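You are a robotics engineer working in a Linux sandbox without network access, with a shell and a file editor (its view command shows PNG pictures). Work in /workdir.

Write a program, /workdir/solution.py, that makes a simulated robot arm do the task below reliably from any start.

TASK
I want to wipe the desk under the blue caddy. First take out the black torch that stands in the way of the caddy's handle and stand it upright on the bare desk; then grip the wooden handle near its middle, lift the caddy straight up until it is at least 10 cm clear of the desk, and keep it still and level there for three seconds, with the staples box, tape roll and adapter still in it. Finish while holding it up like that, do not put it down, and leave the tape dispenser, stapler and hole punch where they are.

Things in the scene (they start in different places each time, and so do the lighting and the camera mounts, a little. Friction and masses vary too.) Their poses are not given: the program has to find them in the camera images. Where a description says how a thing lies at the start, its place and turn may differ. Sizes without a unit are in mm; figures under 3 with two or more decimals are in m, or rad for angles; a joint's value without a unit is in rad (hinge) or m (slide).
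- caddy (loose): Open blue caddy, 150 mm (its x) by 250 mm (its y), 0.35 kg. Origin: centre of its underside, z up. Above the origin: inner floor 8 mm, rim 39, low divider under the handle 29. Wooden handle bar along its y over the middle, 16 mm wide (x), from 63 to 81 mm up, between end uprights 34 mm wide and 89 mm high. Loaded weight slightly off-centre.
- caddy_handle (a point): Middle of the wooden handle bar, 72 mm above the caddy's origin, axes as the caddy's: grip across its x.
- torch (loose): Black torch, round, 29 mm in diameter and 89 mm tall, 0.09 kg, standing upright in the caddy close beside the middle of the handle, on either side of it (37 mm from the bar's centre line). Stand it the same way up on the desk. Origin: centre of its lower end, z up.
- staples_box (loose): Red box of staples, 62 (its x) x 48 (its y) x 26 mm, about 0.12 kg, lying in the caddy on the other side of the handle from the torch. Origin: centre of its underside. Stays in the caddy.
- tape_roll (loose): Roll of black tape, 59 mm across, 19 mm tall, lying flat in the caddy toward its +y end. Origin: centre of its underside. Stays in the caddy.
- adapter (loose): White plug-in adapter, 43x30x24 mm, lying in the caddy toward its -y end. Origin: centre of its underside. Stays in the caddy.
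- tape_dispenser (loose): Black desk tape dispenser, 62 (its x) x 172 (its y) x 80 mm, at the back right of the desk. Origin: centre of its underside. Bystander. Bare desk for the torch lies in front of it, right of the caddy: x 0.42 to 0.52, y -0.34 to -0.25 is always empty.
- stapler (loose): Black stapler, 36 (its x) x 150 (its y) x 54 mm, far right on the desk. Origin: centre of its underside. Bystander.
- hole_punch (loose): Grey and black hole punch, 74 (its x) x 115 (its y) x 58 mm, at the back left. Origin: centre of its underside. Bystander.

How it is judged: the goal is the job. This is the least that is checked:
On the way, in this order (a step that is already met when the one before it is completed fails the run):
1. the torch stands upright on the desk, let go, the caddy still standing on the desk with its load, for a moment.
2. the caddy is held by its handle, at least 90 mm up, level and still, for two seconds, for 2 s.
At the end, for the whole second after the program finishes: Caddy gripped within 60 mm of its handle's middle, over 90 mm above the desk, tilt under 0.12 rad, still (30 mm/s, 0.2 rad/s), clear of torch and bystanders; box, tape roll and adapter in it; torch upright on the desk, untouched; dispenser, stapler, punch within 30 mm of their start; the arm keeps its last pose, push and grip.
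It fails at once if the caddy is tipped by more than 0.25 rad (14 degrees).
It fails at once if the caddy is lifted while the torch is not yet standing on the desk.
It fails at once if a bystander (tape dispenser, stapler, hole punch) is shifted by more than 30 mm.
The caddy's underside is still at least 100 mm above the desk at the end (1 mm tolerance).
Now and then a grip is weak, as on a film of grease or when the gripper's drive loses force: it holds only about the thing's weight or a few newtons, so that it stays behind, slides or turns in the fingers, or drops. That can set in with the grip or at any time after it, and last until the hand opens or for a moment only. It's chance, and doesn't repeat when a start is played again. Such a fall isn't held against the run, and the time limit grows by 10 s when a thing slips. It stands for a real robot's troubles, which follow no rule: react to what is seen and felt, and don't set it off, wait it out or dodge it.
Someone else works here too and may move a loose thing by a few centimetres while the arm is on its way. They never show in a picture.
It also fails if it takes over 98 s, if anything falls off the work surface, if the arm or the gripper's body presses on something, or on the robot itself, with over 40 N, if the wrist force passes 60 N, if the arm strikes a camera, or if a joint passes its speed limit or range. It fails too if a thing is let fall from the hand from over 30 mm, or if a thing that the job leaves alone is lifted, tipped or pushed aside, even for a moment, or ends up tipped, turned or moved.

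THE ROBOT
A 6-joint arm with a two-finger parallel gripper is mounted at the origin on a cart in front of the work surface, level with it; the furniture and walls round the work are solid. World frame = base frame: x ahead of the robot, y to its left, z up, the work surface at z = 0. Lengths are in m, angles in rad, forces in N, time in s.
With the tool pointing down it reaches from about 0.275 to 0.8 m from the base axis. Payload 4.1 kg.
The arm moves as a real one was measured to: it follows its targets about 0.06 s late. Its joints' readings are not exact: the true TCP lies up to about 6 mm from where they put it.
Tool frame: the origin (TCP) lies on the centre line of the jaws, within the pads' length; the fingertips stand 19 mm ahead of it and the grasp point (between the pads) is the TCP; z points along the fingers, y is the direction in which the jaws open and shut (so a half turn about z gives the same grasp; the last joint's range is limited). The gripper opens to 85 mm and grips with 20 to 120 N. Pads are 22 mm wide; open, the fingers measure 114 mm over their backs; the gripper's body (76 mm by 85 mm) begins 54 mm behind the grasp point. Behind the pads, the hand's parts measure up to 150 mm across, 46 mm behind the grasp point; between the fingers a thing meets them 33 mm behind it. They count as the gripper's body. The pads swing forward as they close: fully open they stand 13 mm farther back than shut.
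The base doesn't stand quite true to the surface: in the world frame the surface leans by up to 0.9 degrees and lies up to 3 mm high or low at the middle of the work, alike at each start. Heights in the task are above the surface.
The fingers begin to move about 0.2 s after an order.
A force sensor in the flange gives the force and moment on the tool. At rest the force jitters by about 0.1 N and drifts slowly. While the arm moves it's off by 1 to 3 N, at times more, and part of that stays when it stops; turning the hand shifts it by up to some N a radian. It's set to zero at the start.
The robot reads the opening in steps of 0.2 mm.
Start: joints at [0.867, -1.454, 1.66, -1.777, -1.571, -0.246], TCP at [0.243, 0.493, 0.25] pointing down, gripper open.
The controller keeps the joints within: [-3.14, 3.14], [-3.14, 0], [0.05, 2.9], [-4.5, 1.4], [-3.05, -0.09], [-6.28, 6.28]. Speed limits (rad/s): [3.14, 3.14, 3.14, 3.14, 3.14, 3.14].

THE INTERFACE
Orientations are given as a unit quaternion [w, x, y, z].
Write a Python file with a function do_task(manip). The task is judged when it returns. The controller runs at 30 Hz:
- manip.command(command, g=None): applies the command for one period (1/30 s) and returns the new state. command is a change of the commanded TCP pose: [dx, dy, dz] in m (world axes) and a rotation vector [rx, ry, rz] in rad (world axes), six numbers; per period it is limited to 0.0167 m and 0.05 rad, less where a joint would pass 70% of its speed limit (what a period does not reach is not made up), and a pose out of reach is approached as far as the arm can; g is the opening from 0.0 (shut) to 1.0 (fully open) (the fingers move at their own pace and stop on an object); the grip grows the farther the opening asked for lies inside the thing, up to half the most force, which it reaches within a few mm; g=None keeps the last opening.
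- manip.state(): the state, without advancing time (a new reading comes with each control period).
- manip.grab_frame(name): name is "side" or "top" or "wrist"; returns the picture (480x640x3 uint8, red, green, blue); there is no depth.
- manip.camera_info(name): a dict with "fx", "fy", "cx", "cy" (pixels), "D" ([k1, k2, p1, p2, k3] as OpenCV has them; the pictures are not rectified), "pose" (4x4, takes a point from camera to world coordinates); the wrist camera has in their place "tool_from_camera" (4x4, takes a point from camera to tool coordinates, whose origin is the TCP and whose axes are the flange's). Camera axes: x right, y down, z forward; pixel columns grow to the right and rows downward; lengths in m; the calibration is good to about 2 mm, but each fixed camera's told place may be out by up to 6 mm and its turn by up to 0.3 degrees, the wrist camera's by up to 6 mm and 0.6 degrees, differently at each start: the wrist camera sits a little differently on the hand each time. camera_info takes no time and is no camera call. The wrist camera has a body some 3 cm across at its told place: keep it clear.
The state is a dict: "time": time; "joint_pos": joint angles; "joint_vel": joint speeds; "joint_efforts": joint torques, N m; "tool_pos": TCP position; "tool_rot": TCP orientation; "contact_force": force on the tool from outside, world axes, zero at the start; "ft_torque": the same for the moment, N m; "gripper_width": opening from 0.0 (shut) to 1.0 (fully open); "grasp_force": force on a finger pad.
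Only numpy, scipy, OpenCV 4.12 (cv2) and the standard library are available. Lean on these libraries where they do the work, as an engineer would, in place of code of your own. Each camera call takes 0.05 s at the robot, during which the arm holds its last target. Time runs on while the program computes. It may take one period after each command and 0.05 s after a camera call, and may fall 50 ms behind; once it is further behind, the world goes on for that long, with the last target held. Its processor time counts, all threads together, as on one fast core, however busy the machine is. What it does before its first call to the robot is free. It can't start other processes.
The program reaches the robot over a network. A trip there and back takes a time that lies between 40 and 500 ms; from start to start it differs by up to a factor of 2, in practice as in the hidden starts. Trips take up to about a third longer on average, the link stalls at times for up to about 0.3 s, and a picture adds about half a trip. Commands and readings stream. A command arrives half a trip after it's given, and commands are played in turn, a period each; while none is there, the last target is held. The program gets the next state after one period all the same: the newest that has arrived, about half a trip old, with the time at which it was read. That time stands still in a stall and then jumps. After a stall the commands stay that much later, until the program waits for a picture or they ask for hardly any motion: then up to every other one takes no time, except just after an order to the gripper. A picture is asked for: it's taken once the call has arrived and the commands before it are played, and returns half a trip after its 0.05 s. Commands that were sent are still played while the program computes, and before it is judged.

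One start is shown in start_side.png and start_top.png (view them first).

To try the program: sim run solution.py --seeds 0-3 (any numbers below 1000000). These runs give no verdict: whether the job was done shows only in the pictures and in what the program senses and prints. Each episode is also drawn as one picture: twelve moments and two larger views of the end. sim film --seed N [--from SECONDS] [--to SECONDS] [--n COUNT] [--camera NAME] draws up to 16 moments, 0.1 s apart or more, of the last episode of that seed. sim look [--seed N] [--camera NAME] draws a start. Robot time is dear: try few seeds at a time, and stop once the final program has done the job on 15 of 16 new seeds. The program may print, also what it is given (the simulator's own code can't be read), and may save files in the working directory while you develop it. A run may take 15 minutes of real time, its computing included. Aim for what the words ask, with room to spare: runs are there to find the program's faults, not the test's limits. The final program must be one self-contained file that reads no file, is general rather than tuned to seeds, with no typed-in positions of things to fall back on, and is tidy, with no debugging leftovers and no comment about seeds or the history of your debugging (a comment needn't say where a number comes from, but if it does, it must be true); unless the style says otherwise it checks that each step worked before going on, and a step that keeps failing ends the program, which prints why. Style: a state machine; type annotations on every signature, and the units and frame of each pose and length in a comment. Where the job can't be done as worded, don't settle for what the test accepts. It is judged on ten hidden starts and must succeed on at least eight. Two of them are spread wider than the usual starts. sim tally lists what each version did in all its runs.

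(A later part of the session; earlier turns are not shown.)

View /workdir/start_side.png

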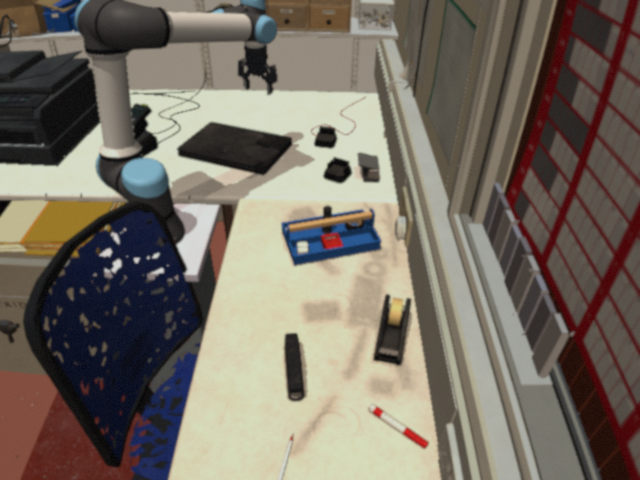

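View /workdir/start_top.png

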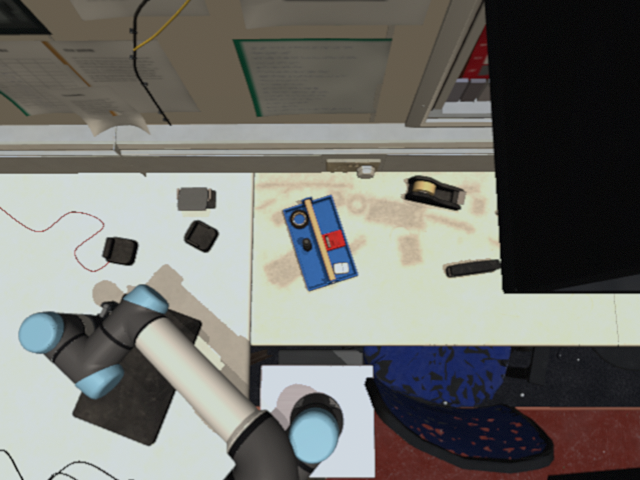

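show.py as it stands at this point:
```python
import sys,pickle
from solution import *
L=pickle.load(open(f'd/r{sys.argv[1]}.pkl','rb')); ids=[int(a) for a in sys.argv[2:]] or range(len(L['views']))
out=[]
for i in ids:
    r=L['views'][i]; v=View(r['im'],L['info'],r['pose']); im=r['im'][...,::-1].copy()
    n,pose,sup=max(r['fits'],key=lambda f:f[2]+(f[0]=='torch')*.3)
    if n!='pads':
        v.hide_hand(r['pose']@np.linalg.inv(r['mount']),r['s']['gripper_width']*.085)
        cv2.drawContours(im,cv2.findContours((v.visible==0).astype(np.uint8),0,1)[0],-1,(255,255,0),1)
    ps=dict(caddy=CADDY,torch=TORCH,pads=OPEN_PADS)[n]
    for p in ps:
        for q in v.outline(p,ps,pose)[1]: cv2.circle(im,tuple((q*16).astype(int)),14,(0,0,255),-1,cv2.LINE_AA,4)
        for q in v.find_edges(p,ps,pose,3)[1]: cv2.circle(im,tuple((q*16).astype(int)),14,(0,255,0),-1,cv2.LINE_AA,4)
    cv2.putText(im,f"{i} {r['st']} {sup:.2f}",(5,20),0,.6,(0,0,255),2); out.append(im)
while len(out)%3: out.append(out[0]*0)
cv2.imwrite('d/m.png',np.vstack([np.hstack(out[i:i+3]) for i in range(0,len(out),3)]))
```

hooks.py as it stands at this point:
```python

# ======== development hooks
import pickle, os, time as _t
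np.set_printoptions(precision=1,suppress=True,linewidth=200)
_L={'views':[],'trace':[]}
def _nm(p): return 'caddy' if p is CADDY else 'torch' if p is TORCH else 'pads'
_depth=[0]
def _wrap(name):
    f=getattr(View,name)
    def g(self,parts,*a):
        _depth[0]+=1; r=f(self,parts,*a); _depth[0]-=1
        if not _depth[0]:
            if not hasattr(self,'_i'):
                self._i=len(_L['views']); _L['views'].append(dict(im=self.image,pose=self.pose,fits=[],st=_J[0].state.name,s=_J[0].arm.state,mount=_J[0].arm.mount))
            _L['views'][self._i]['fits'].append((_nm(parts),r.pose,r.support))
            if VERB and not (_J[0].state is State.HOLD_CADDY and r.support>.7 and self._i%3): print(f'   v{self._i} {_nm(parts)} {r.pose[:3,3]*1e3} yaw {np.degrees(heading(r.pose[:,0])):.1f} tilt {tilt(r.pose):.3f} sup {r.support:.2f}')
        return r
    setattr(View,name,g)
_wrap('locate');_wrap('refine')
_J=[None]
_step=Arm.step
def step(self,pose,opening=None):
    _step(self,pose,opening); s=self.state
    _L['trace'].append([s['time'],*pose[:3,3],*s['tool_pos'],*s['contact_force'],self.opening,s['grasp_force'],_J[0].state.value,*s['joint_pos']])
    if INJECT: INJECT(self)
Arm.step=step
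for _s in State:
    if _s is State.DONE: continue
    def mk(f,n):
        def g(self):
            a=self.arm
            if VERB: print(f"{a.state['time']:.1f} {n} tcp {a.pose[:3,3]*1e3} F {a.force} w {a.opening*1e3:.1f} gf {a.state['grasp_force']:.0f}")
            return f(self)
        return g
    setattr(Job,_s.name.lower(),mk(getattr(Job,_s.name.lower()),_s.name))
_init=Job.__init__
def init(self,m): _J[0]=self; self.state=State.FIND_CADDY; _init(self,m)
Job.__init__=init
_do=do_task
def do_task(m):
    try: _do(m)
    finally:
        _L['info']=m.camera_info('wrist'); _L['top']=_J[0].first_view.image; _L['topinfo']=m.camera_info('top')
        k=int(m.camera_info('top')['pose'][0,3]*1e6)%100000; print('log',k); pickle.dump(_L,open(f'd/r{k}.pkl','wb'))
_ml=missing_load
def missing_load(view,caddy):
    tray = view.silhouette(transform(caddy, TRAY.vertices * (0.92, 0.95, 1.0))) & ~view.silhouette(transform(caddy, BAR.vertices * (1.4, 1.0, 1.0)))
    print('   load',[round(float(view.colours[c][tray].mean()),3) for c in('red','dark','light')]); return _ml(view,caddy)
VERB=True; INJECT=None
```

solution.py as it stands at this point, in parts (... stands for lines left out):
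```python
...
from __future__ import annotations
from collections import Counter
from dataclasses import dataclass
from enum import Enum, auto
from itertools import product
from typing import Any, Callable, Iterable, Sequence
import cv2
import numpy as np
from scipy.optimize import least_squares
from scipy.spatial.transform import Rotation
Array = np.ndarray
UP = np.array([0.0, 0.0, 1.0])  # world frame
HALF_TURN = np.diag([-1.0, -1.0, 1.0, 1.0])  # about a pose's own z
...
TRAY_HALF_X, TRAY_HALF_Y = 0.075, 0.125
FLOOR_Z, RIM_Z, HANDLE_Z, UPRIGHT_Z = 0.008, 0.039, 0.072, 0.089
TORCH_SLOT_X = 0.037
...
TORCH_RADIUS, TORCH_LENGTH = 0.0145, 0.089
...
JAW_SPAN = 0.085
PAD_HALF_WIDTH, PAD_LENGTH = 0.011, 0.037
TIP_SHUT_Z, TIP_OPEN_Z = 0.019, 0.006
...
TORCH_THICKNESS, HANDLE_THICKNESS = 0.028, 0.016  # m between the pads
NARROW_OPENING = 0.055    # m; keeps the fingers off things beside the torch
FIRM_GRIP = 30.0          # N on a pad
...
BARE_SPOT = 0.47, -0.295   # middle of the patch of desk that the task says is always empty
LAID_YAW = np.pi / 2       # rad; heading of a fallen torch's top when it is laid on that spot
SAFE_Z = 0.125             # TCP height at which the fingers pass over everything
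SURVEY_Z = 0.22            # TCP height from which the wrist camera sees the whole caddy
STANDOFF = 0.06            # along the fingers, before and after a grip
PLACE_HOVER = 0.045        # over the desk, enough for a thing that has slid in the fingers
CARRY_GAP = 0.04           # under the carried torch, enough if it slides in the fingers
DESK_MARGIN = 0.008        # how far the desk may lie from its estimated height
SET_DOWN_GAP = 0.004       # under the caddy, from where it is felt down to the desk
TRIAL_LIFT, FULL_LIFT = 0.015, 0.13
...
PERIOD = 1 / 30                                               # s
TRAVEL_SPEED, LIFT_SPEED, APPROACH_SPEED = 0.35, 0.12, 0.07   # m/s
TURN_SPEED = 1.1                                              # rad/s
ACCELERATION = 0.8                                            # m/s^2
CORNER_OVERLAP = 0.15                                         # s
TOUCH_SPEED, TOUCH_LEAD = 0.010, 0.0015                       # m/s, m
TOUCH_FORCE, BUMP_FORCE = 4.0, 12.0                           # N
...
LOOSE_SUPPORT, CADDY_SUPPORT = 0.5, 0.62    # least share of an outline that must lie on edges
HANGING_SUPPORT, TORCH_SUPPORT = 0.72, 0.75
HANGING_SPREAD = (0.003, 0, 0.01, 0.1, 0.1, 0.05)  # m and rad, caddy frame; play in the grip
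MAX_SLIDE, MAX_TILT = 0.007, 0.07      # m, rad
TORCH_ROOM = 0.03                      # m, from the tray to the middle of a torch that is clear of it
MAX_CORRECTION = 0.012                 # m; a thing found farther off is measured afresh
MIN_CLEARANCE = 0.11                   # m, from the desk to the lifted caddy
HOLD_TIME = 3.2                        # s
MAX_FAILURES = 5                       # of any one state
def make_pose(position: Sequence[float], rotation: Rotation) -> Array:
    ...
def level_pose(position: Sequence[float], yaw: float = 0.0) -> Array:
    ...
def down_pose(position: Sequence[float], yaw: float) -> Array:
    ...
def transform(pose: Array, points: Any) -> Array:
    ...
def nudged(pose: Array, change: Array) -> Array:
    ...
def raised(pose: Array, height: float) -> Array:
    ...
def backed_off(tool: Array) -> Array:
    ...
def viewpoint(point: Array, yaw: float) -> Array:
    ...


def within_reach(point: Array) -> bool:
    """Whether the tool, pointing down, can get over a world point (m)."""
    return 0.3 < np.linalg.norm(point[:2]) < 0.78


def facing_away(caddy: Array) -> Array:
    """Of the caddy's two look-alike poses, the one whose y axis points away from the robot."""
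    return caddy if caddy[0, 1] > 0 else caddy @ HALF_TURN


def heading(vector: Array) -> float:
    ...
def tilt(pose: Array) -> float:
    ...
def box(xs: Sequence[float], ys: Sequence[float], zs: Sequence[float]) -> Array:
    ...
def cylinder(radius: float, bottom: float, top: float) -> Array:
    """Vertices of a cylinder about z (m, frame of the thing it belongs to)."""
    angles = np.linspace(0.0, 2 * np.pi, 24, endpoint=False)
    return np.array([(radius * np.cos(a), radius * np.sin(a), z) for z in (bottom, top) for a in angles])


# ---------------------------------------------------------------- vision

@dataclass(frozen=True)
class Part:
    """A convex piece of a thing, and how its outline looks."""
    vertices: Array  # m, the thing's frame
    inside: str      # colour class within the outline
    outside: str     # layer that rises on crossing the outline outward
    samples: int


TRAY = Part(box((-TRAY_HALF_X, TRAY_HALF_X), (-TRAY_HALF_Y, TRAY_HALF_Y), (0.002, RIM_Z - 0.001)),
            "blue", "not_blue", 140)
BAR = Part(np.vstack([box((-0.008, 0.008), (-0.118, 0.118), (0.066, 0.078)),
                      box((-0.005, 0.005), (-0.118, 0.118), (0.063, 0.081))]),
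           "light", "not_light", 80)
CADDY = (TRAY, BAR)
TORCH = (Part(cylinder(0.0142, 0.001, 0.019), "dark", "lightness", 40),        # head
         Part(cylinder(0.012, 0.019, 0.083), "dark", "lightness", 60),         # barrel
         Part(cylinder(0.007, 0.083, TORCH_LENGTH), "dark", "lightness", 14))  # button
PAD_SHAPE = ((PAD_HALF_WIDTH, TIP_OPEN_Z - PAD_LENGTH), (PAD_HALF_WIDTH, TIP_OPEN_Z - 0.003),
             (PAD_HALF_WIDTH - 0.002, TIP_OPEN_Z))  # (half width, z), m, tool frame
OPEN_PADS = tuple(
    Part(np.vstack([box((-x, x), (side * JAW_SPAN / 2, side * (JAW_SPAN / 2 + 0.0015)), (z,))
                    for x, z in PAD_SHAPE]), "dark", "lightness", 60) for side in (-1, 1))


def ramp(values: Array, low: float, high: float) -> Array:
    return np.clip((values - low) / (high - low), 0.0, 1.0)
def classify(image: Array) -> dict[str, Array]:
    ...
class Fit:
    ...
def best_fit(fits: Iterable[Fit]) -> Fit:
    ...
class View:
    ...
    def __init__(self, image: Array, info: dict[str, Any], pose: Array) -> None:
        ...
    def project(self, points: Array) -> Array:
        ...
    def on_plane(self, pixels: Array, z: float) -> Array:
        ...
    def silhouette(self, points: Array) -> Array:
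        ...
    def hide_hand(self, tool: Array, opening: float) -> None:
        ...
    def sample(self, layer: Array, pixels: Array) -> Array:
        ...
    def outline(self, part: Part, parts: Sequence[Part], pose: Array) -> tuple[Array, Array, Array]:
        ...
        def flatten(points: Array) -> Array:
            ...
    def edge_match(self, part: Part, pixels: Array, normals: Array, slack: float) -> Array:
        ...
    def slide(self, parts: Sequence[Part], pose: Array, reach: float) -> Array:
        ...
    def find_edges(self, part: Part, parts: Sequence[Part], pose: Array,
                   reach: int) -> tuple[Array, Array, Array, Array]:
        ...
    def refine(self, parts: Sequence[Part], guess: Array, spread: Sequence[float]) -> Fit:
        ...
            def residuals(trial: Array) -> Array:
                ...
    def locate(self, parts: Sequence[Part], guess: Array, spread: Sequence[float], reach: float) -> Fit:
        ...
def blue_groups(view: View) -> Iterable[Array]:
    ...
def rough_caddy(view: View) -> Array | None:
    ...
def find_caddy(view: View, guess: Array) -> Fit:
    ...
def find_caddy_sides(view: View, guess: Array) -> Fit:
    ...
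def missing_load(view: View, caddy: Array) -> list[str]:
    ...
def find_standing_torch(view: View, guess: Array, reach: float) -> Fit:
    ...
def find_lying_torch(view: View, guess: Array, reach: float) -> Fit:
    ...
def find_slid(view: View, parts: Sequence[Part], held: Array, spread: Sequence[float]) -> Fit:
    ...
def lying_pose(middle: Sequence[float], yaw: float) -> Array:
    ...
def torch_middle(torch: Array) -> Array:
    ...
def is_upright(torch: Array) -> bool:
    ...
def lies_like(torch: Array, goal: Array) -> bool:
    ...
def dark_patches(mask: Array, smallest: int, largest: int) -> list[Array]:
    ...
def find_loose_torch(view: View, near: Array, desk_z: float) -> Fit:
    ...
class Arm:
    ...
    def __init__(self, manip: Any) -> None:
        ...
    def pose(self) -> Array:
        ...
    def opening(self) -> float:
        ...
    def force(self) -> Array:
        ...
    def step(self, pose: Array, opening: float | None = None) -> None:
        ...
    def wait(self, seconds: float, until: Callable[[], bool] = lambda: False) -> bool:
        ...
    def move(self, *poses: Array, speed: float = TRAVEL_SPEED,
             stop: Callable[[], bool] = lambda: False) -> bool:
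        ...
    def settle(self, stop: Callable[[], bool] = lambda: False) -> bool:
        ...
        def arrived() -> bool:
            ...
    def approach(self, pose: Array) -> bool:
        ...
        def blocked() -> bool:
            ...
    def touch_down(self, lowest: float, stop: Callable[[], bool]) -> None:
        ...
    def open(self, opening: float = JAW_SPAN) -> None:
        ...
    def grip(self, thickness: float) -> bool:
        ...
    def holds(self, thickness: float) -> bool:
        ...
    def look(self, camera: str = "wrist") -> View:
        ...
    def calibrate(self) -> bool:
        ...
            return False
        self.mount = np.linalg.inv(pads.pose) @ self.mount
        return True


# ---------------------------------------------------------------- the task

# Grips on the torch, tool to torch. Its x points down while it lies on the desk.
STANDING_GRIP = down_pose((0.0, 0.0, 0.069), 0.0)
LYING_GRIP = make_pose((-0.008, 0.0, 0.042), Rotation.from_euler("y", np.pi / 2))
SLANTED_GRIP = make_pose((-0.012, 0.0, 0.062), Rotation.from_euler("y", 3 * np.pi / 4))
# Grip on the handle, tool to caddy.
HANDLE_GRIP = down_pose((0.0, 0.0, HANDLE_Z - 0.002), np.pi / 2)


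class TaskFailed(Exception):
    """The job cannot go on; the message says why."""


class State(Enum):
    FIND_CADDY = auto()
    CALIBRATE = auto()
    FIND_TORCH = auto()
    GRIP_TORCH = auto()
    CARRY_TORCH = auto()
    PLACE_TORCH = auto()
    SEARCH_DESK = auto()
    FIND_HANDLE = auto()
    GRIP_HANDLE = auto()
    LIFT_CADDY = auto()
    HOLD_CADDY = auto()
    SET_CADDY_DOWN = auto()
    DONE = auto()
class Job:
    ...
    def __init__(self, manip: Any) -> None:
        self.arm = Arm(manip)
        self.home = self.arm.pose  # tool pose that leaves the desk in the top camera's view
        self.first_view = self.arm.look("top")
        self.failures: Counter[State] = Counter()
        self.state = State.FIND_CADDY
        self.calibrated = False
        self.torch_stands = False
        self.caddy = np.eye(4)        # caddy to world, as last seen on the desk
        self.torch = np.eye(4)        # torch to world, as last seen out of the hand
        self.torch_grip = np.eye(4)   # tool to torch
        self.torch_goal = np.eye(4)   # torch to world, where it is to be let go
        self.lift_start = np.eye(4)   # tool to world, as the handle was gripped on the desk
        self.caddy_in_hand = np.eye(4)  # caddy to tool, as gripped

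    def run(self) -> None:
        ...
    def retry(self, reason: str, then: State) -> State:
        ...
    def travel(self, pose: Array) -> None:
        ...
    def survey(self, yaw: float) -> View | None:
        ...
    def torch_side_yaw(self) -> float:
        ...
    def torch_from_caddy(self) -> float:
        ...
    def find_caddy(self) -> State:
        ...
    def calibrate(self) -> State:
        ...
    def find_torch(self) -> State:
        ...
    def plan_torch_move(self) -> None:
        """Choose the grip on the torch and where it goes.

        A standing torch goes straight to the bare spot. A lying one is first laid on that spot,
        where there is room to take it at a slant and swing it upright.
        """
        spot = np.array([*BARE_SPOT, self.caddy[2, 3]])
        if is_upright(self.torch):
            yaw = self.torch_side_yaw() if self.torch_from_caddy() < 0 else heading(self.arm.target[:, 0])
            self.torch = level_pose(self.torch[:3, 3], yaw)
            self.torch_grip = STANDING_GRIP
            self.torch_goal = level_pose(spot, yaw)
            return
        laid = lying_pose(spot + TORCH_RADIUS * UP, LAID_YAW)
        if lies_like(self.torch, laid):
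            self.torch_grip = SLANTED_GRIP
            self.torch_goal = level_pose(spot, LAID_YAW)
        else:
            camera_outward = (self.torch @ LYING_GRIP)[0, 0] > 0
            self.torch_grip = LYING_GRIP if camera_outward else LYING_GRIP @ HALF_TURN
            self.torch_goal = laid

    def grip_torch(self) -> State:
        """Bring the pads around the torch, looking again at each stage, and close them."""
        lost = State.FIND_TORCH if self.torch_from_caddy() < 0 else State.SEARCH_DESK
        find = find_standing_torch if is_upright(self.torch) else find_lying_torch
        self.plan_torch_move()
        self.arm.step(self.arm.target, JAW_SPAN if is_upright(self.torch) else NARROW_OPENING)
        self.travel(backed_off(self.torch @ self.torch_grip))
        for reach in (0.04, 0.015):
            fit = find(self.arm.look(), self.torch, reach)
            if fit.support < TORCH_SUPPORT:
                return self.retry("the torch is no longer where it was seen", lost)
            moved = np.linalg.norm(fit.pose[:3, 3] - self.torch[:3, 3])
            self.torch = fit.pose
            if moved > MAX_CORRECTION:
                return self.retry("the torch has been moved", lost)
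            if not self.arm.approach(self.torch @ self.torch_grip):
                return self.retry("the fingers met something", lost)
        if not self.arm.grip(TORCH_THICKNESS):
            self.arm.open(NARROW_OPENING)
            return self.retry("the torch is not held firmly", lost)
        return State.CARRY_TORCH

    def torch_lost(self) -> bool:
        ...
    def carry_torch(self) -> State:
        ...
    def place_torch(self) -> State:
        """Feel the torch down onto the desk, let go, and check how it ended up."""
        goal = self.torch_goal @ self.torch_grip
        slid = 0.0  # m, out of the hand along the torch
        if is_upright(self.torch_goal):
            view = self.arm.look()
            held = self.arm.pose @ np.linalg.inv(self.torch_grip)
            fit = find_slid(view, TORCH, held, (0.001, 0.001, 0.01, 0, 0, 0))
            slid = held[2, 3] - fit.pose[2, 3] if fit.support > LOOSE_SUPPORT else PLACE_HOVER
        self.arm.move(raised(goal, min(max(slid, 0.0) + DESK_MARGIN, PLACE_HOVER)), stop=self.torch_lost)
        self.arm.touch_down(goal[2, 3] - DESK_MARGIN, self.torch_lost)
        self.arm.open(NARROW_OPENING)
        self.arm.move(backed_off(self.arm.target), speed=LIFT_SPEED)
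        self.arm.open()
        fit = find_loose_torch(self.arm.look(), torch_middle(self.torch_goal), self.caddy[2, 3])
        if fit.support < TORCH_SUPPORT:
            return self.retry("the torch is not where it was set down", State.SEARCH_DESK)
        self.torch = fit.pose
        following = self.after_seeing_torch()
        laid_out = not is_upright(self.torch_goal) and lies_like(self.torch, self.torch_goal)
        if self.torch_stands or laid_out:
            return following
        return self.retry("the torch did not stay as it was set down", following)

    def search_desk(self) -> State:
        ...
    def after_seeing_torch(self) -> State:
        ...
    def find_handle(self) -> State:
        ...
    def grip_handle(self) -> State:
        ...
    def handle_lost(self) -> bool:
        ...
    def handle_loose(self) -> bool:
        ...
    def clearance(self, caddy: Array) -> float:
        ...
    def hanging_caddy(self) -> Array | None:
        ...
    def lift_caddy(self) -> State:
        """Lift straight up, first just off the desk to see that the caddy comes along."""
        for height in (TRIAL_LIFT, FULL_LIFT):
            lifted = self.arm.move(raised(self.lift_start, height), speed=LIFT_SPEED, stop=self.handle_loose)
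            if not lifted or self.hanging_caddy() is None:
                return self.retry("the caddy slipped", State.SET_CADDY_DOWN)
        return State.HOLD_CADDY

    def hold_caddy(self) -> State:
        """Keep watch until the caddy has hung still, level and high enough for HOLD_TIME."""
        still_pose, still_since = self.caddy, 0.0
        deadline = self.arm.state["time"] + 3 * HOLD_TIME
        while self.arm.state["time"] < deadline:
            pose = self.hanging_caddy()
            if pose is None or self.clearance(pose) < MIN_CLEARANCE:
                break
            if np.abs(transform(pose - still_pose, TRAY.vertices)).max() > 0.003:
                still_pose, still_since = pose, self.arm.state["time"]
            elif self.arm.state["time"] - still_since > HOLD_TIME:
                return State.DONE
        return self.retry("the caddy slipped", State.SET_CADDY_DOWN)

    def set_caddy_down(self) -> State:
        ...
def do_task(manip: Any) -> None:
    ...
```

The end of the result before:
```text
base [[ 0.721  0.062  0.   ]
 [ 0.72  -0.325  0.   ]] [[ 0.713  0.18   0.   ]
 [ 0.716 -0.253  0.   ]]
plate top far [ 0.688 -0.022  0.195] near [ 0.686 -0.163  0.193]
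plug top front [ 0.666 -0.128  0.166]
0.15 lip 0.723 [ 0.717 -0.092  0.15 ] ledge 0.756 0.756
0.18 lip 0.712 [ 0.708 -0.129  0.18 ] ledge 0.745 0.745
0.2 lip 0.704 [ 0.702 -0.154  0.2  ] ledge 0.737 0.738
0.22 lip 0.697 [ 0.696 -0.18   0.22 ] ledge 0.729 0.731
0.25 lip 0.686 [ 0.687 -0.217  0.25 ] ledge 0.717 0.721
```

```bash
cd /workdir; python3 - <<'E'
s=open('solution.py').read()
def rep(a,b):
    global s
    assert s.count(a)==1,a
    s=s.replace(a,b)
def cut(a,b,new):
    global s
    i=s.index(a); j=s.index(b,i); s=s[:i]+new+s[j:]
rep('''# Motion.
''','''# Fixtures on the back wall, triangulated from the top and side cameras:
# (front x, least y, greatest y, top z), m, world frame.
WALL_FIXTURES = ((0.700, -2.0, 2.0, 0.22),       # cable trunking
                 (0.686, -0.165, -0.02, 0.195),  # socket plate
                 (0.665, -0.155, -0.10, 0.17))   # plug
WALL_MARGIN = 0.008  # m

# Motion.
''')
rep('''def facing_away(''','''def wall_overlap(points: Array) -> float:
    """How far (m) world points, or their way straight up, reach into the margin before the wall."""
    x, y, z = points.T
    return max(float(np.max(x - front + WALL_MARGIN, initial=0.0,
                            where=(y > least - 0.02) & (y < greatest + 0.02) & (z < top + 0.02)))
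               for front, least, greatest, top in WALL_FIXTURES)


def facing_away(''')
cut('# Grips on the torch','# Grip on the handle','''@dataclass(frozen=True)
class Grip:
    pose: Array     # tool to torch
    opening: float  # m, between the pads on the way in


def standing_grip(height: float, turn: float, lean: float, opening: float) -> Grip:
    """Grip `height` m up the torch, turned about its z, the hand leaning away from its camera."""
    pose = down_pose((0.0, 0.0, height), turn) @ make_pose((0.0, 0.0, 0.0), Rotation.from_euler("y", lean))
    return Grip(pose, opening)


# Grips on the standing torch, whose x points away from the handle, best first. The later ones are
# for a torch near the wall; the last two slip one fingertip between the torch and the handle.
STANDING_GRIPS = (standing_grip(0.069, 0.0, 0.0, JAW_SPAN), standing_grip(0.069, 0.0, 0.3, JAW_SPAN),
                  standing_grip(0.083, np.pi / 2, -0.35, 0.037), standing_grip(0.083, -np.pi / 2, -0.35, 0.037))
# Grips on the lying torch, whose x points down.
LYING_GRIP = Grip(make_pose((-0.008, 0.0, 0.042), Rotation.from_euler("y", np.pi / 2)), NARROW_OPENING)
LYING_GRIPS = (LYING_GRIP, Grip(LYING_GRIP.pose @ HALF_TURN, NARROW_OPENING))
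SLANTED_GRIP = Grip(make_pose((-0.012, 0.0, 0.062), Rotation.from_euler("y", 3 * np.pi / 4)), NARROW_OPENING)
''')
rep('''

class TaskFailed(''','''
# The widest parts of the hand, m, tool frame: knuckles, body and wrist camera.
HAND_EXTENT = np.vstack([box((-0.019, 0.019), (-0.075, 0.075), (-0.046, -0.095)),
                         box((-0.038, 0.038), (-0.043, 0.043), (-0.054, -0.15)),
                         box((0.065, 0.096), (0.0, 0.03), (-0.108, -0.14))])
# Points all over the tray's underside, m, caddy frame.
TRAY_EXTENT = box(np.linspace(-TRAY_HALF_X, TRAY_HALF_X, 7), np.linspace(-TRAY_HALF_Y, TRAY_HALF_Y, 11), (0.0,))


class TaskFailed(''')
rep('self.torch_grip = np.eye(4)   # tool to torch','self.torch_grip = STANDING_GRIPS[0]')
cut('''        spot = np.array([*BARE_SPOT''','    def grip_torch','''        spot = np.array([*BARE_SPOT, self.caddy[2, 3]])
        laid = lying_pose(spot + TORCH_RADIUS * UP, LAID_YAW)
        if is_upright(self.torch):
            yaw = self.torch_side_yaw()
            self.torch = level_pose(self.torch[:3, 3], yaw)
            grips, self.torch_goal = STANDING_GRIPS, level_pose(spot, yaw)
        elif lies_like(self.torch, laid):
            grips, self.torch_goal = (SLANTED_GRIP,), level_pose(spot, LAID_YAW)
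        else:
            grips = sorted(LYING_GRIPS, key=lambda grip: -(self.torch @ grip.pose)[0, 0])  # camera outward
            self.torch_goal = laid
        overlaps = [wall_overlap(transform(self.torch @ grip.pose, HAND_EXTENT)) for grip in grips]
        if min(overlaps) > WALL_MARGIN:
            raise TaskFailed("the torch is too close to the wall for the hand")
        self.torch_grip = grips[int(np.argmin(overlaps))]

''')
rep('JAW_SPAN if is_upright(self.torch) else NARROW_OPENING)','self.torch_grip.opening)')
rep('''            self.arm.open(NARROW_OPENING)
            return self.retry("the torch is not held''','''            self.arm.open(self.torch_grip.opening)
            return self.retry("the torch is not held''')
s=s.replace('@ self.torch_grip)','@ self.torch_grip.pose)').replace('@ self.torch_grip\n','@ self.torch_grip.pose\n').replace('inv(self.torch_grip)','inv(self.torch_grip.pose)')
cut('''        """Lift straight up, first''','    def hold_caddy','''        """Lift straight up, first just off the desk to see that the caddy comes along.

        A caddy that stands under a wall fixture is drawn clear of it after that first lift.
        """
        trial = raised(self.lift_start, TRIAL_LIFT)
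        overlap = wall_overlap(transform(self.caddy, TRAY_EXTENT))
        self.lift_start = level_pose((-overlap, 0.0, 0.0)) @ self.lift_start
        sidestep = [raised(self.lift_start, TRIAL_LIFT)] if overlap > 0 else []
        for route in ([trial], [*sidestep, raised(self.lift_start, FULL_LIFT)]):
            lifted = self.arm.move(*route, speed=LIFT_SPEED, stop=self.handle_loose)
            if not lifted or self.hanging_caddy() is None:
                return self.retry("the caddy slipped", State.SET_CADDY_DOWN)
        return State.HOLD_CADDY

''')
rep('# tool to world, as the handle was gripped on the desk','# tool to world, holding the caddy on the desk below the lift')
open('solution.py','w').write(s)
s=open('hooks.py').read()
s=s.replace("VERB=True;","""_pl=Job.plan_torch_move
def pl(self):
    _pl(self); print('   grip',[i for i,g in enumerate(STANDING_GRIPS) if g is self.torch_grip],[round(1e3*wall_overlap(transform(self.torch@g.pose,HAND_EXTENT))) for g in STANDING_GRIPS],'caddy overlap',round(1e3*wall_overlap(transform(self.caddy,TRAY_EXTENT))))
Job.plan_torch_move=pl
VERB=True;""")
open('hooks.py','w').write(s)
E
grep -n "torch_grip" solution.py; cat solution.py hooks.py > dev.py; for s in 320 322 323; do sim run dev.py --seeds $s | grep -v -e "sup 0\.[0-4]" -e HOLD -e "caddy \[.*tilt 0.0[0-9][1-9]" -e "caddy \[.*sup 0\.[56]"; done
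```

```text
692:        self.torch_grip = STANDING_GRIPS[0]
812:        self.torch_grip = grips[int(np.argmin(overlaps))]
819:        self.arm.step(self.arm.target, self.torch_grip.opening)
820:        self.travel(backed_off(self.torch @ self.torch_grip.pose))
829:            if not self.arm.approach(self.torch @ self.torch_grip.pose):
832:            self.arm.open(self.torch_grip.opening)
841:        start, goal = self.arm.target, self.torch_goal @ self.torch_grip.pose
858:        goal = self.torch_goal @ self.torch_grip.pose
862:            held = self.arm.pose @ np.linalg.inv(self.torch_grip.pose)
seed 320: ran (49.79 s, 1.41 s of it while the program computed)
  peaks (forces smoothed over 0.04 s; joint_speed as a share of its limit): {'wrist_N': 12.41, 'joint_speed': 0.44}
  printed:
    0.5 FIND_CADDY tcp [243.1 493.4 250.3] F [ 0.1 -0.  -0.1] w 85.0 gf 0
    0.5 CALIBRATE tcp [243.1 493.4 250.3] F [ 0.1 -0.  -0.1] w 85.0 gf 0
       v0 pads [ 4.8 -3.4 -2.9] yaw 0.0 tilt 0.000 sup 0.75
    3.4 FIND_TORCH tcp [535.6 -24.4 220.1] F [ 2.4 -0.5  0. ] w 85.0 gf 0
       v1 caddy [541.9 -28.4  -3.2] yaw -55.7 tilt 0.000 sup 0.86
       v1 caddy [541.9 -28.4  -3.2] yaw -55.7 tilt 0.000 sup 0.86
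       v1 torch [580.1  38.4   4.8] yaw -55.7 tilt 0.000 sup 0.51
       v1 torch [631.8 -18.3   4.8] yaw -55.7 tilt 0.000 sup 1.00
    4.6 GRIP_TORCH tcp [537.6 -27.7 220. ] F [ 1.9  0.1 -0.1] w 85.0 gf 0
       grip [1] [29, 4, 71, 5] caddy overlap 9
       v2 torch [631.6 -16.6   4.8] yaw -55.7 tilt 0.000 sup 1.00
       v3 torch [632.  -17.2   4.8] yaw -55.7 tilt 0.000 sup 1.00
    14.6 s, GRIP_TORCH: the torch is not held firmly; next FIND_TORCH
    14.6 FIND_TORCH tcp [632.  -17.2  73.8] F [ 0.   4.5 -0.3] w 85.0 gf 0
       v4 caddy [539.8 -23.4  -3.8] yaw -55.9 tilt 0.000 sup 0.92
       v4 caddy [539.8 -23.4  -3.8] yaw -55.9 tilt 0.000 sup 0.92
       v4 torch [630.9 -13.    4.2] yaw -55.9 tilt 0.000 sup 0.83
    16.5 GRIP_TORCH tcp [541.9 -28.4 220. ] F [-0.3  4.1 -0.1] w 85.0 gf 0
       grip [1] [28, 4, 70, 4] caddy overlap 7
       v5 torch [632.7 -15.9   4.2] yaw -55.9 tilt 0.000 sup 1.00
       v6 torch [633.  -16.4   4.2] yaw -55.9 tilt 0.000 sup 1.00
    22.1 CARRY_TORCH tcp [633.1 -16.5  73.5] F [-0.4  4.6  2.3] w 27.6 gf 59
    24.4 PLACE_TORCH tcp [ 470.  -295.2  133.4] F [-0.2  4.1 -1.2] w 27.6 gf 59
       v7 torch [ 469.8 -294.1   38.4] yaw -55.9 tilt 0.000 sup 1.00
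       v7 torch [ 469.8 -294.1   38.3] yaw -55.9 tilt 0.000 sup 1.00
       v7 torch [ 469.8 -294.1   38.3] yaw -55.9 tilt 0.000 sup 1.00
       v8 torch [ 470.1 -293.9   -3.8] yaw 0.0 tilt 0.000 sup 1.00
    31.7 FIND_HANDLE tcp [ 460.1 -280.3  124.1] F [-0.2  4.7 -1.1] w 85.0 gf 0
       v9 caddy [538.6 -27.   -2.5] yaw -55.9 tilt 0.000 sup 0.93
       v9 caddy [538.6 -27.   -2.5] yaw -55.9 tilt 0.000 sup 0.93
       load [0.092, 0.22, 0.138]
    34.8 GRIP_HANDLE tcp [539.8 -23.4 220. ] F [-1.2  0.7 -0.3] w 85.0 gf 0
       v10 caddy [537.9 -28.   -3.1] yaw -56.0 tilt 0.000 sup 0.93
       v11 caddy [538.  -28.2  -3.7] yaw -55.9 tilt 0.000 sup 0.92
    40.9 LIFT_CADDY tcp [538.1 -28.3  66.5] F [-0.8 -0.1  1.3] w 15.1 gf 58
       v13 caddy [537.2 -27.5  11.6] yaw -55.8 tilt 0.020 sup 0.95
       v13 caddy [537.4 -27.4  11.6] yaw -55.8 tilt 0.020 sup 0.95
    Done: the torch stands on the desk and the caddy is held up, level and still.
    log 42729
seed 320 drawn, picture: /workdir/pics/film_61_320.png
1 run
seed 322: ran (40.61 s, 1.23 s of it while the program computed)
  peaks (forces smoothed over 0.04 s; joint_speed as a share of its limit): {'wrist_N': 14.49, 'joint_speed': 0.21}
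  printed:
    0.6 FIND_CADDY tcp [243.1 493.4 250.3] F [-0.2  0.  -0.1] w 85.0 gf 0
    0.6 CALIBRATE tcp [243.1 493.4 250.3] F [-0.2  0.  -0.1] w 85.0 gf 0
       v0 pads [-2.8 -0.9 -0.8] yaw 0.2 tilt 0.000 sup 0.75
    4.2 FIND_TORCH tcp [516.5  62.6 220.2] F [-0.4 -4.8  0.1] w 85.0 gf 0
       v1 caddy [522.6  73.4  -4. ] yaw -73.9 tilt 0.000 sup 0.89
       v1 caddy [522.6  73.4  -4. ] yaw -73.9 tilt 0.000 sup 0.89
       v1 torch [592.1  47.8   4. ] yaw -73.9 tilt 0.000 sup 1.00
       v1 torch [592.1  47.8   4. ] yaw -73.9 tilt 0.000 sup 1.00
    5.8 GRIP_TORCH tcp [518.7  59.1 220. ] F [-1.4 -4.4  0.1] w 85.0 gf 0
       grip [0] [0, 0, 41, 0] caddy overlap 0
       v2 torch [592.1  46.5   4. ] yaw -73.9 tilt 0.000 sup 1.00
       v3 torch [592.3  46.    4. ] yaw -73.9 tilt 0.000 sup 1.00
    11.8 CARRY_TORCH tcp [592.4  46.   73.3] F [-0.8 -4.5  3.2] w 27.6 gf 59
    14.2 PLACE_TORCH tcp [ 470.5 -293.9  140.8] F [-1.2 -5.4  0.1] w 27.6 gf 59
       v4 torch [ 470.  -295.4   41. ] yaw -73.9 tilt 0.000 sup 1.00
       v4 torch [ 470.  -295.3   40.9] yaw -73.9 tilt 0.000 sup 1.00
       v4 torch [ 470.1 -295.2   40.9] yaw -73.9 tilt 0.000 sup 1.00
       v5 torch [ 470.  -293.8   -4. ] yaw 0.0 tilt 0.000 sup 1.00
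    21.7 FIND_HANDLE tcp [ 470.  -295.   126.5] F [-0.9 -4.5  0.1] w 85.0 gf 0
       v6 caddy [520.6  70.   -2.1] yaw -73.9 tilt 0.000 sup 0.91
       v6 caddy [520.6  70.   -2.1] yaw -73.9 tilt 0.000 sup 0.91
       load [0.088, 0.075, 0.071]
    25.0 GRIP_HANDLE tcp [522.6  73.4 220. ] F [ 1.5 -1.5 -0.1] w 85.0 gf 0
       v7 caddy [521.9  70.   -2.4] yaw -74.0 tilt 0.000 sup 0.88
       v8 caddy [521.9  69.9  -3.8] yaw -73.9 tilt 0.000 sup 0.93
    31.6 LIFT_CADDY tcp [522.   69.8  66.4] F [ 0.6 -2.7  1.9] w 15.1 gf 58
       v11 caddy [521.5  70.  126.6] yaw -73.9 tilt 0.020 sup 0.95
       v12 caddy [521.5  70.  126.6] yaw -73.9 tilt 0.020 sup 0.95
       v15 caddy [521.5  70.  126.6] yaw -73.9 tilt 0.020 sup 0.95
    Done: the torch stands on the desk and the caddy is held up, level and still.
    log 25658
seed 322 drawn, picture: /workdir/pics/film_62_322.png
1 run
seed 323: ran (42.84 s, 1.27 s of it while the program computed)
  peaks (forces smoothed over 0.04 s; joint_speed as a share of its limit): {'wrist_N': 12.46, 'joint_speed': 0.54}
  printed:
    0.5 FIND_CADDY tcp [243.1 493.4 250.3] F [-0.  -0.1 -0.1] w 85.0 gf 0
    0.5 CALIBRATE tcp [243.1 493.4 250.3] F [-0.  -0.1 -0.1] w 85.0 gf 0
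       v0 pads [3.4 1.6 1.5] yaw 0.6 tilt 0.000 sup 0.65
    3.5 FIND_TORCH tcp [545.6 -46.9 220.1] F [-1.2 -1.3  0.2] w 85.0 gf 0
       v1 caddy [545.4 -40.5  -2.1] yaw -19.8 tilt 0.000 sup 0.83
       v1 caddy [545.4 -40.5  -2.1] yaw -19.8 tilt 0.000 sup 0.83
       v1 torch [614.4  30.3   5.9] yaw -19.8 tilt 0.000 sup 1.00
    4.8 GRIP_TORCH tcp [547.2 -49.7 220. ] F [-1.4 -0.2 -0.2] w 85.0 gf 0
       grip [1] [27, 0, 10, 2] caddy overlap 0
       v2 torch [617.3  28.6   5.9] yaw -19.8 tilt 0.000 sup 1.00
       v3 torch [617.7  28.6   5.9] yaw -19.8 tilt 0.000 sup 1.00
    13.8 CARRY_TORCH tcp [617.8  28.5  75.1] F [ 0.6 -1.4  2.2] w 27.6 gf 59
    16.8 PLACE_TORCH tcp [ 469.9 -295.   142. ] F [ 0.  -1.1 -0.9] w 27.6 gf 59
       v4 torch [ 469.1 -294.6   39.9] yaw -19.8 tilt 0.000 sup 1.00
       v4 torch [ 469.1 -294.6   39.9] yaw -19.8 tilt 0.000 sup 1.00
       v4 torch [ 469.1 -294.6   39.9] yaw -19.8 tilt 0.000 sup 1.00
       v5 torch [ 469.3 -294.7   -2.1] yaw 0.0 tilt 0.000 sup 1.00
    24.4 FIND_HANDLE tcp [ 453.3 -289.   125.8] F [ 0.9 -1.   0. ] w 85.0 gf 0
       v6 caddy [546.3 -40.7  -2.5] yaw -19.7 tilt 0.000 sup 0.93
       v6 caddy [546.3 -40.7  -2.5] yaw -19.7 tilt 0.000 sup 0.93
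       load [0.092, 0.172, 0.105]
    27.5 GRIP_HANDLE tcp [545.4 -40.5 220. ] F [-0.2  0.  -0.3] w 85.0 gf 0
       v7 caddy [546.4 -41.3  -2.2] yaw -19.7 tilt 0.000 sup 0.87
       v8 caddy [546.3 -41.3  -2.4] yaw -19.7 tilt 0.000 sup 0.93
    33.6 LIFT_CADDY tcp [546.4 -41.4  67.8] F [0.8 0.3 1.9] w 15.1 gf 58
    Done: the torch stands on the desk and the caddy is held up, level and still.
    log 27082
seed 323 drawn, picture: /workdir/pics/film_63_323.png
1 run
```

```bash
cd /workdir; python3 - <<'E'
import pickle,numpy as np
np.set_printoptions(precision=1,suppress=True,linewidth=200,threshold=99999)
T=np.array(pickle.load(open('d/r42729.pkl','rb'))['trace'])
m=(T[:,0]>13.2)&(T[:,0]<14.6); print((T[m][:,[0,6,7,8,9,10,11]]*[10,1e3,1,1,1,1e3,1])[::3])
m=(T[:,0]>41); print(T[m][:,7:10].min(0),T[m][:,7:10].max(0))
E
(cat solution.py hooks.py; echo "STANDING_GRIPS=STANDING_GRIPS[2:]") > devA.py; sim run devA.py --seeds 320 | grep -v -e "sup 0\.[0-4]" -e HOLD -e "caddy \[.*tilt 0.0[0-9][0-9]"; python3 show.py 42729 2 3 4; awk 'length>110{print FNR": "length}' solution.py
```

View /workdir/d/m.png

```text
[[132.1  73.8   0.    4.6  -0.7  51.4   0. ]
 [133.3  73.8  -0.2   4.9  -0.5  32.1   0. ]
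 [134.3  74.1  -0.6   4.2   1.9  27.6  58.9]
 [135.2  74.   -0.5   4.3   1.8  27.6  58.9]
 [136.2  74.    0.2   4.2   0.8  27.6  59.2]
 [137.2  73.8   0.3   4.4  -0.3  28.7   3.2]
 [138.2  73.8   0.3   4.4  -0.4  28.7   2.7]
 [139.2  73.8   0.2   4.7  -0.2  28.7   2.7]
 [140.2  73.8   0.3   4.7  -0.3  28.7   2.7]
 [141.   73.8   0.1   4.5  -0.2  28.7   2.7]
 [142.1  73.8  -0.    4.5  -0.5  39.4   0. ]
 [143.2  73.8  -0.2   4.6  -0.3  56.8   0. ]
 [144.3  73.8   0.    4.4  -0.4  72.    0. ]
 [145.1  73.8  -0.1   4.5  -0.2  81.9   0. ]]
[-2.1 -0.2 -7.6] [-0.   1.7  1.6]
seed 320: ran (44.64 s, 1.32 s of it while the program computed)
  peaks (forces smoothed over 0.04 s; joint_speed as a share of its limit): {'wrist_N': 14.63, 'joint_speed': 0.44}
  printed:
    0.5 FIND_CADDY tcp [243.1 493.4 250.3] F [ 0.1 -0.  -0.1] w 85.0 gf 0
    0.5 CALIBRATE tcp [243.1 493.4 250.3] F [ 0.1 -0.  -0.1] w 85.0 gf 0
       v0 pads [ 4.8 -3.4 -2.9] yaw 0.0 tilt 0.000 sup 0.75
    3.4 FIND_TORCH tcp [535.6 -24.4 220.1] F [ 2.4 -0.5  0. ] w 85.0 gf 0
       v1 torch [580.1  38.4   4.8] yaw -55.7 tilt 0.000 sup 0.51
       v1 torch [631.8 -18.3   4.8] yaw -55.7 tilt 0.000 sup 1.00
    4.6 GRIP_TORCH tcp [537.6 -27.7 220. ] F [ 1.9  0.1 -0.1] w 85.0 gf 0
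       grip [1] [71, 5] caddy overlap 9
       v2 torch [633.1 -16.6   4.8] yaw -55.7 tilt 0.000 sup 1.00
       v3 torch [632.6 -17.1   4.8] yaw -55.7 tilt 0.000 sup 1.00
    15.7 CARRY_TORCH tcp [632.7 -17.1  88. ] F [2.8 3.6 3.2] w 27.1 gf 59
    17.9 PLACE_TORCH tcp [ 470.2 -295.   152.5] F [2.2 2.4 1.4] w 27.1 gf 59
       v4 torch [ 470.6 -294.8   40.5] yaw -55.7 tilt 0.000 sup 0.94
       v4 torch [ 471.2 -294.5   39.2] yaw -55.7 tilt 0.000 sup 0.89
       v5 torch [ 471.7 -294.    -3.2] yaw 0.0 tilt 0.000 sup 1.00
       v5 torch [ 536.  -266.    11.3] yaw -139.4 tilt 1.571 sup 0.63
       v5 torch [ 458.3 -299.2   11.3] yaw 26.6 tilt 1.571 sup 0.72
       v5 torch [ 535.  -263.9   11.3] yaw -145.6 tilt 1.571 sup 0.53
       v5 torch [ 459.5 -301.5   11.3] yaw 45.0 tilt 1.571 sup 0.68
    24.5 FIND_HANDLE tcp [ 453.  -306.6  138.1] F [2.9 3.  0.2] w 85.0 gf 0
       load [0.094, 0.217, 0.136]
    29.7 GRIP_HANDLE tcp [541.9 -28.4 220. ] F [-1.2  1.  -0.2] w 85.0 gf 0
    35.8 LIFT_CADDY tcp [538.1 -28.4  66.4] F [-0.3 -0.2  1.2] w 15.1 gf 58
    Done: the torch stands on the desk and the caddy is held up, level and still.
    log 42729
seed 320 drawn, picture: /workdir/pics/film_64_320.png
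1 run
643: 112
656: 112
```

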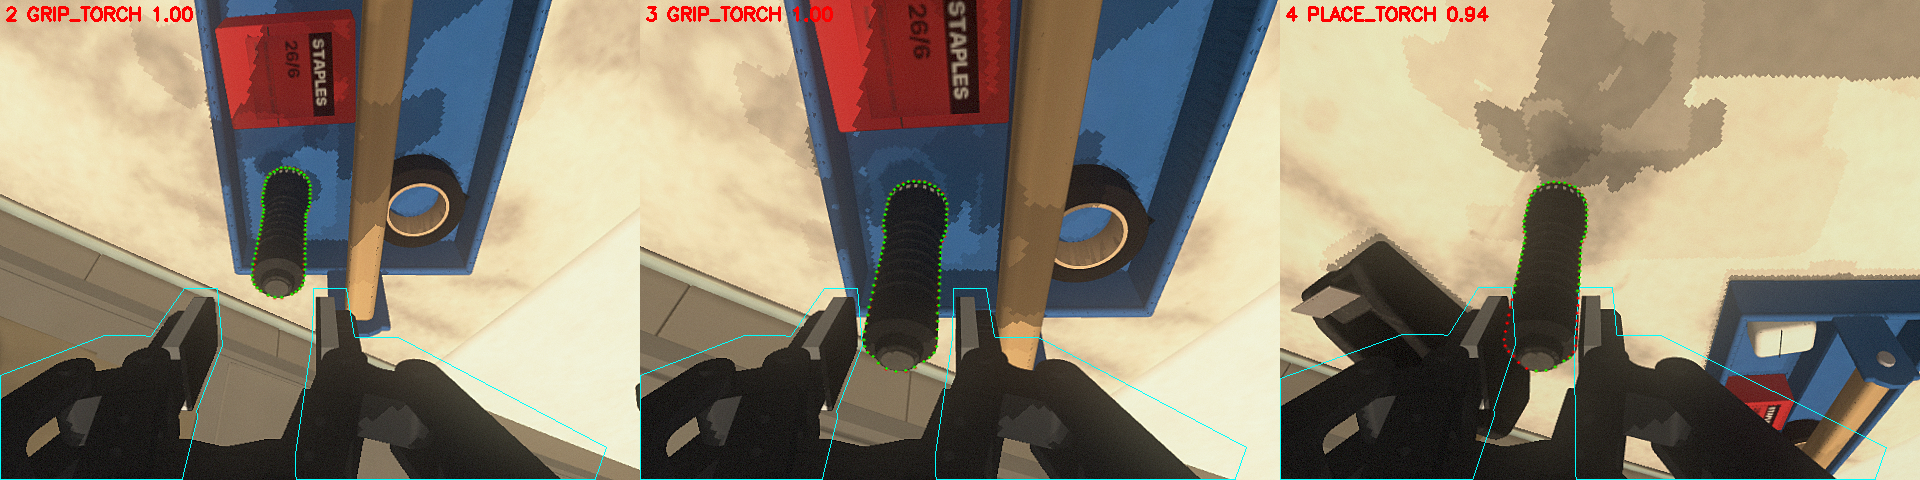

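```bash
cd /workdir; python3 - <<'E'
s=open('solution.py').read()
def rep(a,b):
    global s
    assert s.count(a)==1,a
    s=s.replace(a,b)
rep('JAW_SPAN), standing_grip(0.069','JAW_SPAN),\n                  standing_grip(0.069')
rep('0.037), standing_grip','0.037),\n                  standing_grip')
rep('7), np.linspace(-TRAY_HALF_Y','7),\n                  np.linspace(-TRAY_HALF_Y')
open('solution.py','w').write(s)
import ast,re
t=ast.parse(s)
print([f.name for f in ast.walk(t) if isinstance(f,ast.FunctionDef) and (f.returns is None or any(a.annotation is None and a.arg!='self' for a in f.args.args))])
print([n for n in set(re.findall(r'\b[A-Z][A-Z_]{3,}\b',s))|{f.name for f in ast.walk(t) if isinstance(f,ast.FunctionDef)} if len(re.findall(r'\b'+n+r'\b',s))<2])
E
sim run solution.py --seeds 400-407 | grep -v -e drawn -e printed:; sim run solution.py --seeds 408-415 | grep -v -e drawn -e printed:; sim tally | tail -1; python3 -c "
import cv2,glob,numpy as np
I=[]
for s in range(400,416):
    im=cv2.imread(sorted(glob.glob(f'pics/film_*_{s}.png'))[-1])
    a=np.hstack([cv2.resize(im[520:650,990:1150],(240,195)),cv2.resize(im[675:1125,:600],(260,195))]); cv2.putText(a,str(s),(3,16),0,.6,(0,0,255),2); I.append(a)
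cv2.imwrite('d/m.png',np.vstack([np.hstack(I[i:i+4]) for i in range(0,16,4)]))"
```

View /workdir/d/m.png

```text
[]
['CC_STAT_AREA', 'INTER_LINEAR', 'do_task', 'CHAIN_APPROX_SIMPLE', 'RETR_EXTERNAL']
seed 400: ran (43.56 s, 1.58 s of it while the program computed)
  peaks (forces smoothed over 0.04 s; joint_speed as a share of its limit): {'wrist_N': 14.89, 'joint_speed': 0.47}
    10.1 s, GRIP_TORCH: the torch is not held firmly; next FIND_TORCH
    Done: the torch stands on the desk and the caddy is held up, level and still.
seed 401: ran (36.35 s, 0.91 s of it while the program computed)
  peaks (forces smoothed over 0.04 s; joint_speed as a share of its limit): {'wrist_N': 14.27, 'joint_speed': 0.58}
    Done: the torch stands on the desk and the caddy is held up, level and still.
seed 402: ran (39.22 s, 1.37 s of it while the program computed)
  peaks (forces smoothed over 0.04 s; joint_speed as a share of its limit): {'wrist_N': 8.14, 'joint_speed': 0.28}
    Done: the torch stands on the desk and the caddy is held up, level and still.
seed 403: ran (42.29 s, 1.37 s of it while the program computed)
  peaks (forces smoothed over 0.04 s; joint_speed as a share of its limit): {'wrist_N': 14.55, 'joint_speed': 0.56}
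    Done: the torch stands on the desk and the caddy is held up, level and still.
seed 404: ran (49.07 s, 1.74 s of it while the program computed)
  peaks (forces smoothed over 0.04 s; joint_speed as a share of its limit): {'wrist_N': 16.27, 'joint_speed': 0.49}
    11.4 s, GRIP_TORCH: the torch is not held firmly; next FIND_TORCH
    Done: the torch stands on the desk and the caddy is held up, level and still.
seed 405: ran (41.54 s, 1.29 s of it while the program computed)
  peaks (forces smoothed over 0.04 s; joint_speed as a share of its limit): {'wrist_N': 16.09, 'joint_speed': 0.46}
    Done: the torch stands on the desk and the caddy is held up, level and still.
seed 406: ran (37.94 s, 1.31 s of it while the program computed)
  peaks (forces smoothed over 0.04 s; joint_speed as a share of its limit): {'wrist_N': 15.04, 'joint_speed': 0.53}
    Done: the torch stands on the desk and the caddy is held up, level and still.
seed 407: ran (40.2 s, 1.25 s of it while the program computed)
  peaks (forces smoothed over 0.04 s; joint_speed as a share of its limit): {'wrist_N': 15.21, 'joint_speed': 0.23}
    Done: the torch stands on the desk and the caddy is held up, level and still.
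8 run
seed 408: ran (36.81 s, 1.27 s of it while the program computed)
  peaks (forces smoothed over 0.04 s; joint_speed as a share of its limit): {'wrist_N': 15.04, 'joint_speed': 0.55}
    Done: the torch stands on the desk and the caddy is held up, level and still.
seed 409: ran (45.37 s, 1.73 s of it while the program computed)
  peaks (forces smoothed over 0.04 s; joint_speed as a share of its limit): {'wrist_N': 13.58, 'joint_speed': 0.43}
    10.7 s, GRIP_TORCH: the torch is not held firmly; next FIND_TORCH
    Done: the torch stands on the desk and the caddy is held up, level and still.
seed 410: ran (40.78 s, 1.32 s of it while the program computed)
  peaks (forces smoothed over 0.04 s; joint_speed as a share of its limit): {'wrist_N': 16.04, 'joint_speed': 0.49}
    Done: the torch stands on the desk and the caddy is held up, level and still.
seed 411: ran (36.75 s, 1.57 s of it while the program computed)
  peaks (forces smoothed over 0.04 s; joint_speed as a share of its limit): {'wrist_N': 16.12, 'joint_speed': 0.49}
    Done: the torch stands on the desk and the caddy is held up, level and still.
seed 412: ran (36.23 s, 1.51 s of it while the program computed)
  peaks (forces smoothed over 0.04 s; joint_speed as a share of its limit): {'wrist_N': 14.42, 'joint_speed': 0.59}
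    Done: the torch stands on the desk and the caddy is held up, level and still.
seed 413: ran (41.06 s, 1.28 s of it while the program computed)
  peaks (forces smoothed over 0.04 s; joint_speed as a share of its limit): {'wrist_N': 13.46, 'joint_speed': 0.48}
    Done: the torch stands on the desk and the caddy is held up, level and still.
seed 414: ran (39.46 s, 1.23 s of it while the program computed)
  peaks (forces smoothed over 0.04 s; joint_speed as a share of its limit): {'wrist_N': 13.66, 'joint_speed': 0.48}
    Done: the torch stands on the desk and the caddy is held up, level and still.
seed 415: ran (38.78 s, 1.18 s of it while the program computed)
  peaks (forces smoothed over 0.04 s; joint_speed as a share of its limit): {'wrist_N': 13.79, 'joint_speed': 0.52}
    Done: the torch stands on the desk and the caddy is held up, level and still.
8 run
version 20, solution.py as it stands: 16 runs, on seeds 400-415; peak wrist force 16 N, highest fall 0 mm, largest shift of a thing to be left alone 0 mm
```

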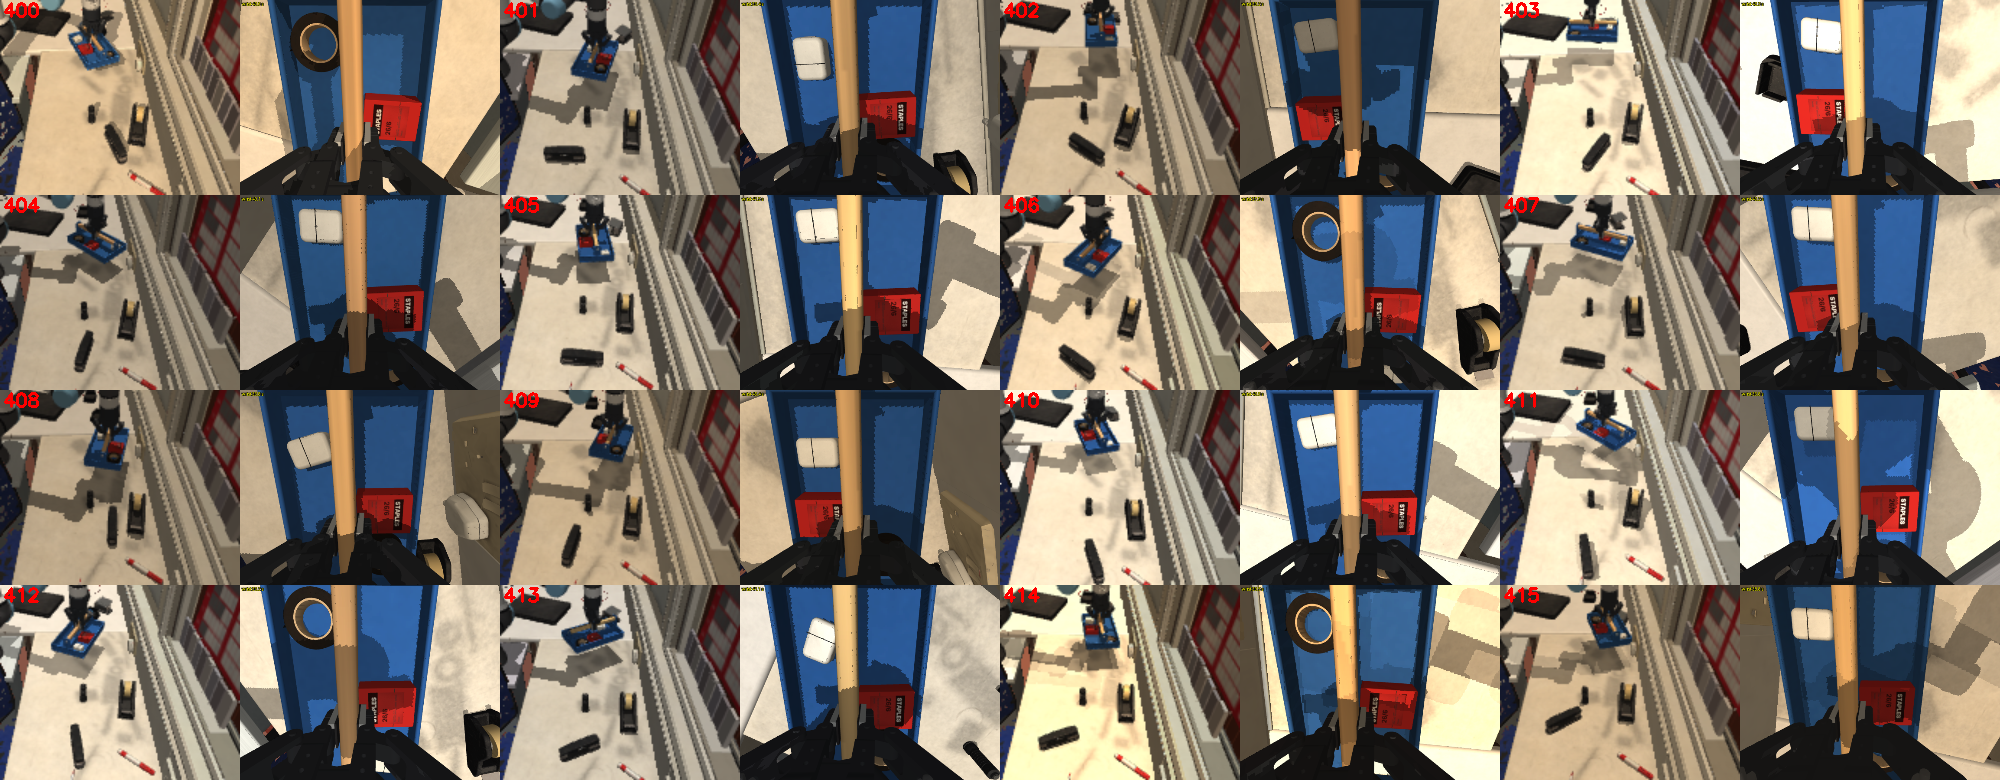

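```bash
cd /workdir; mkdir -p /tmp/scratch; mv d dev*.py t[0-9].py probe.py vis.py ctl.py hooks.py inj.py show.py __pycache__ /tmp/scratch/; ls; sim tally | tail -1
```

```text
pics
solution.py
start_side.png
start_top.png
version 20, solution.py as it stands: 16 runs, on seeds 400-415; peak wrist force 16 N, highest fall 0 mm, largest shift of a thing to be left alone 0 mm
mv: cannot stat '__pycache__': No such file or directory
```

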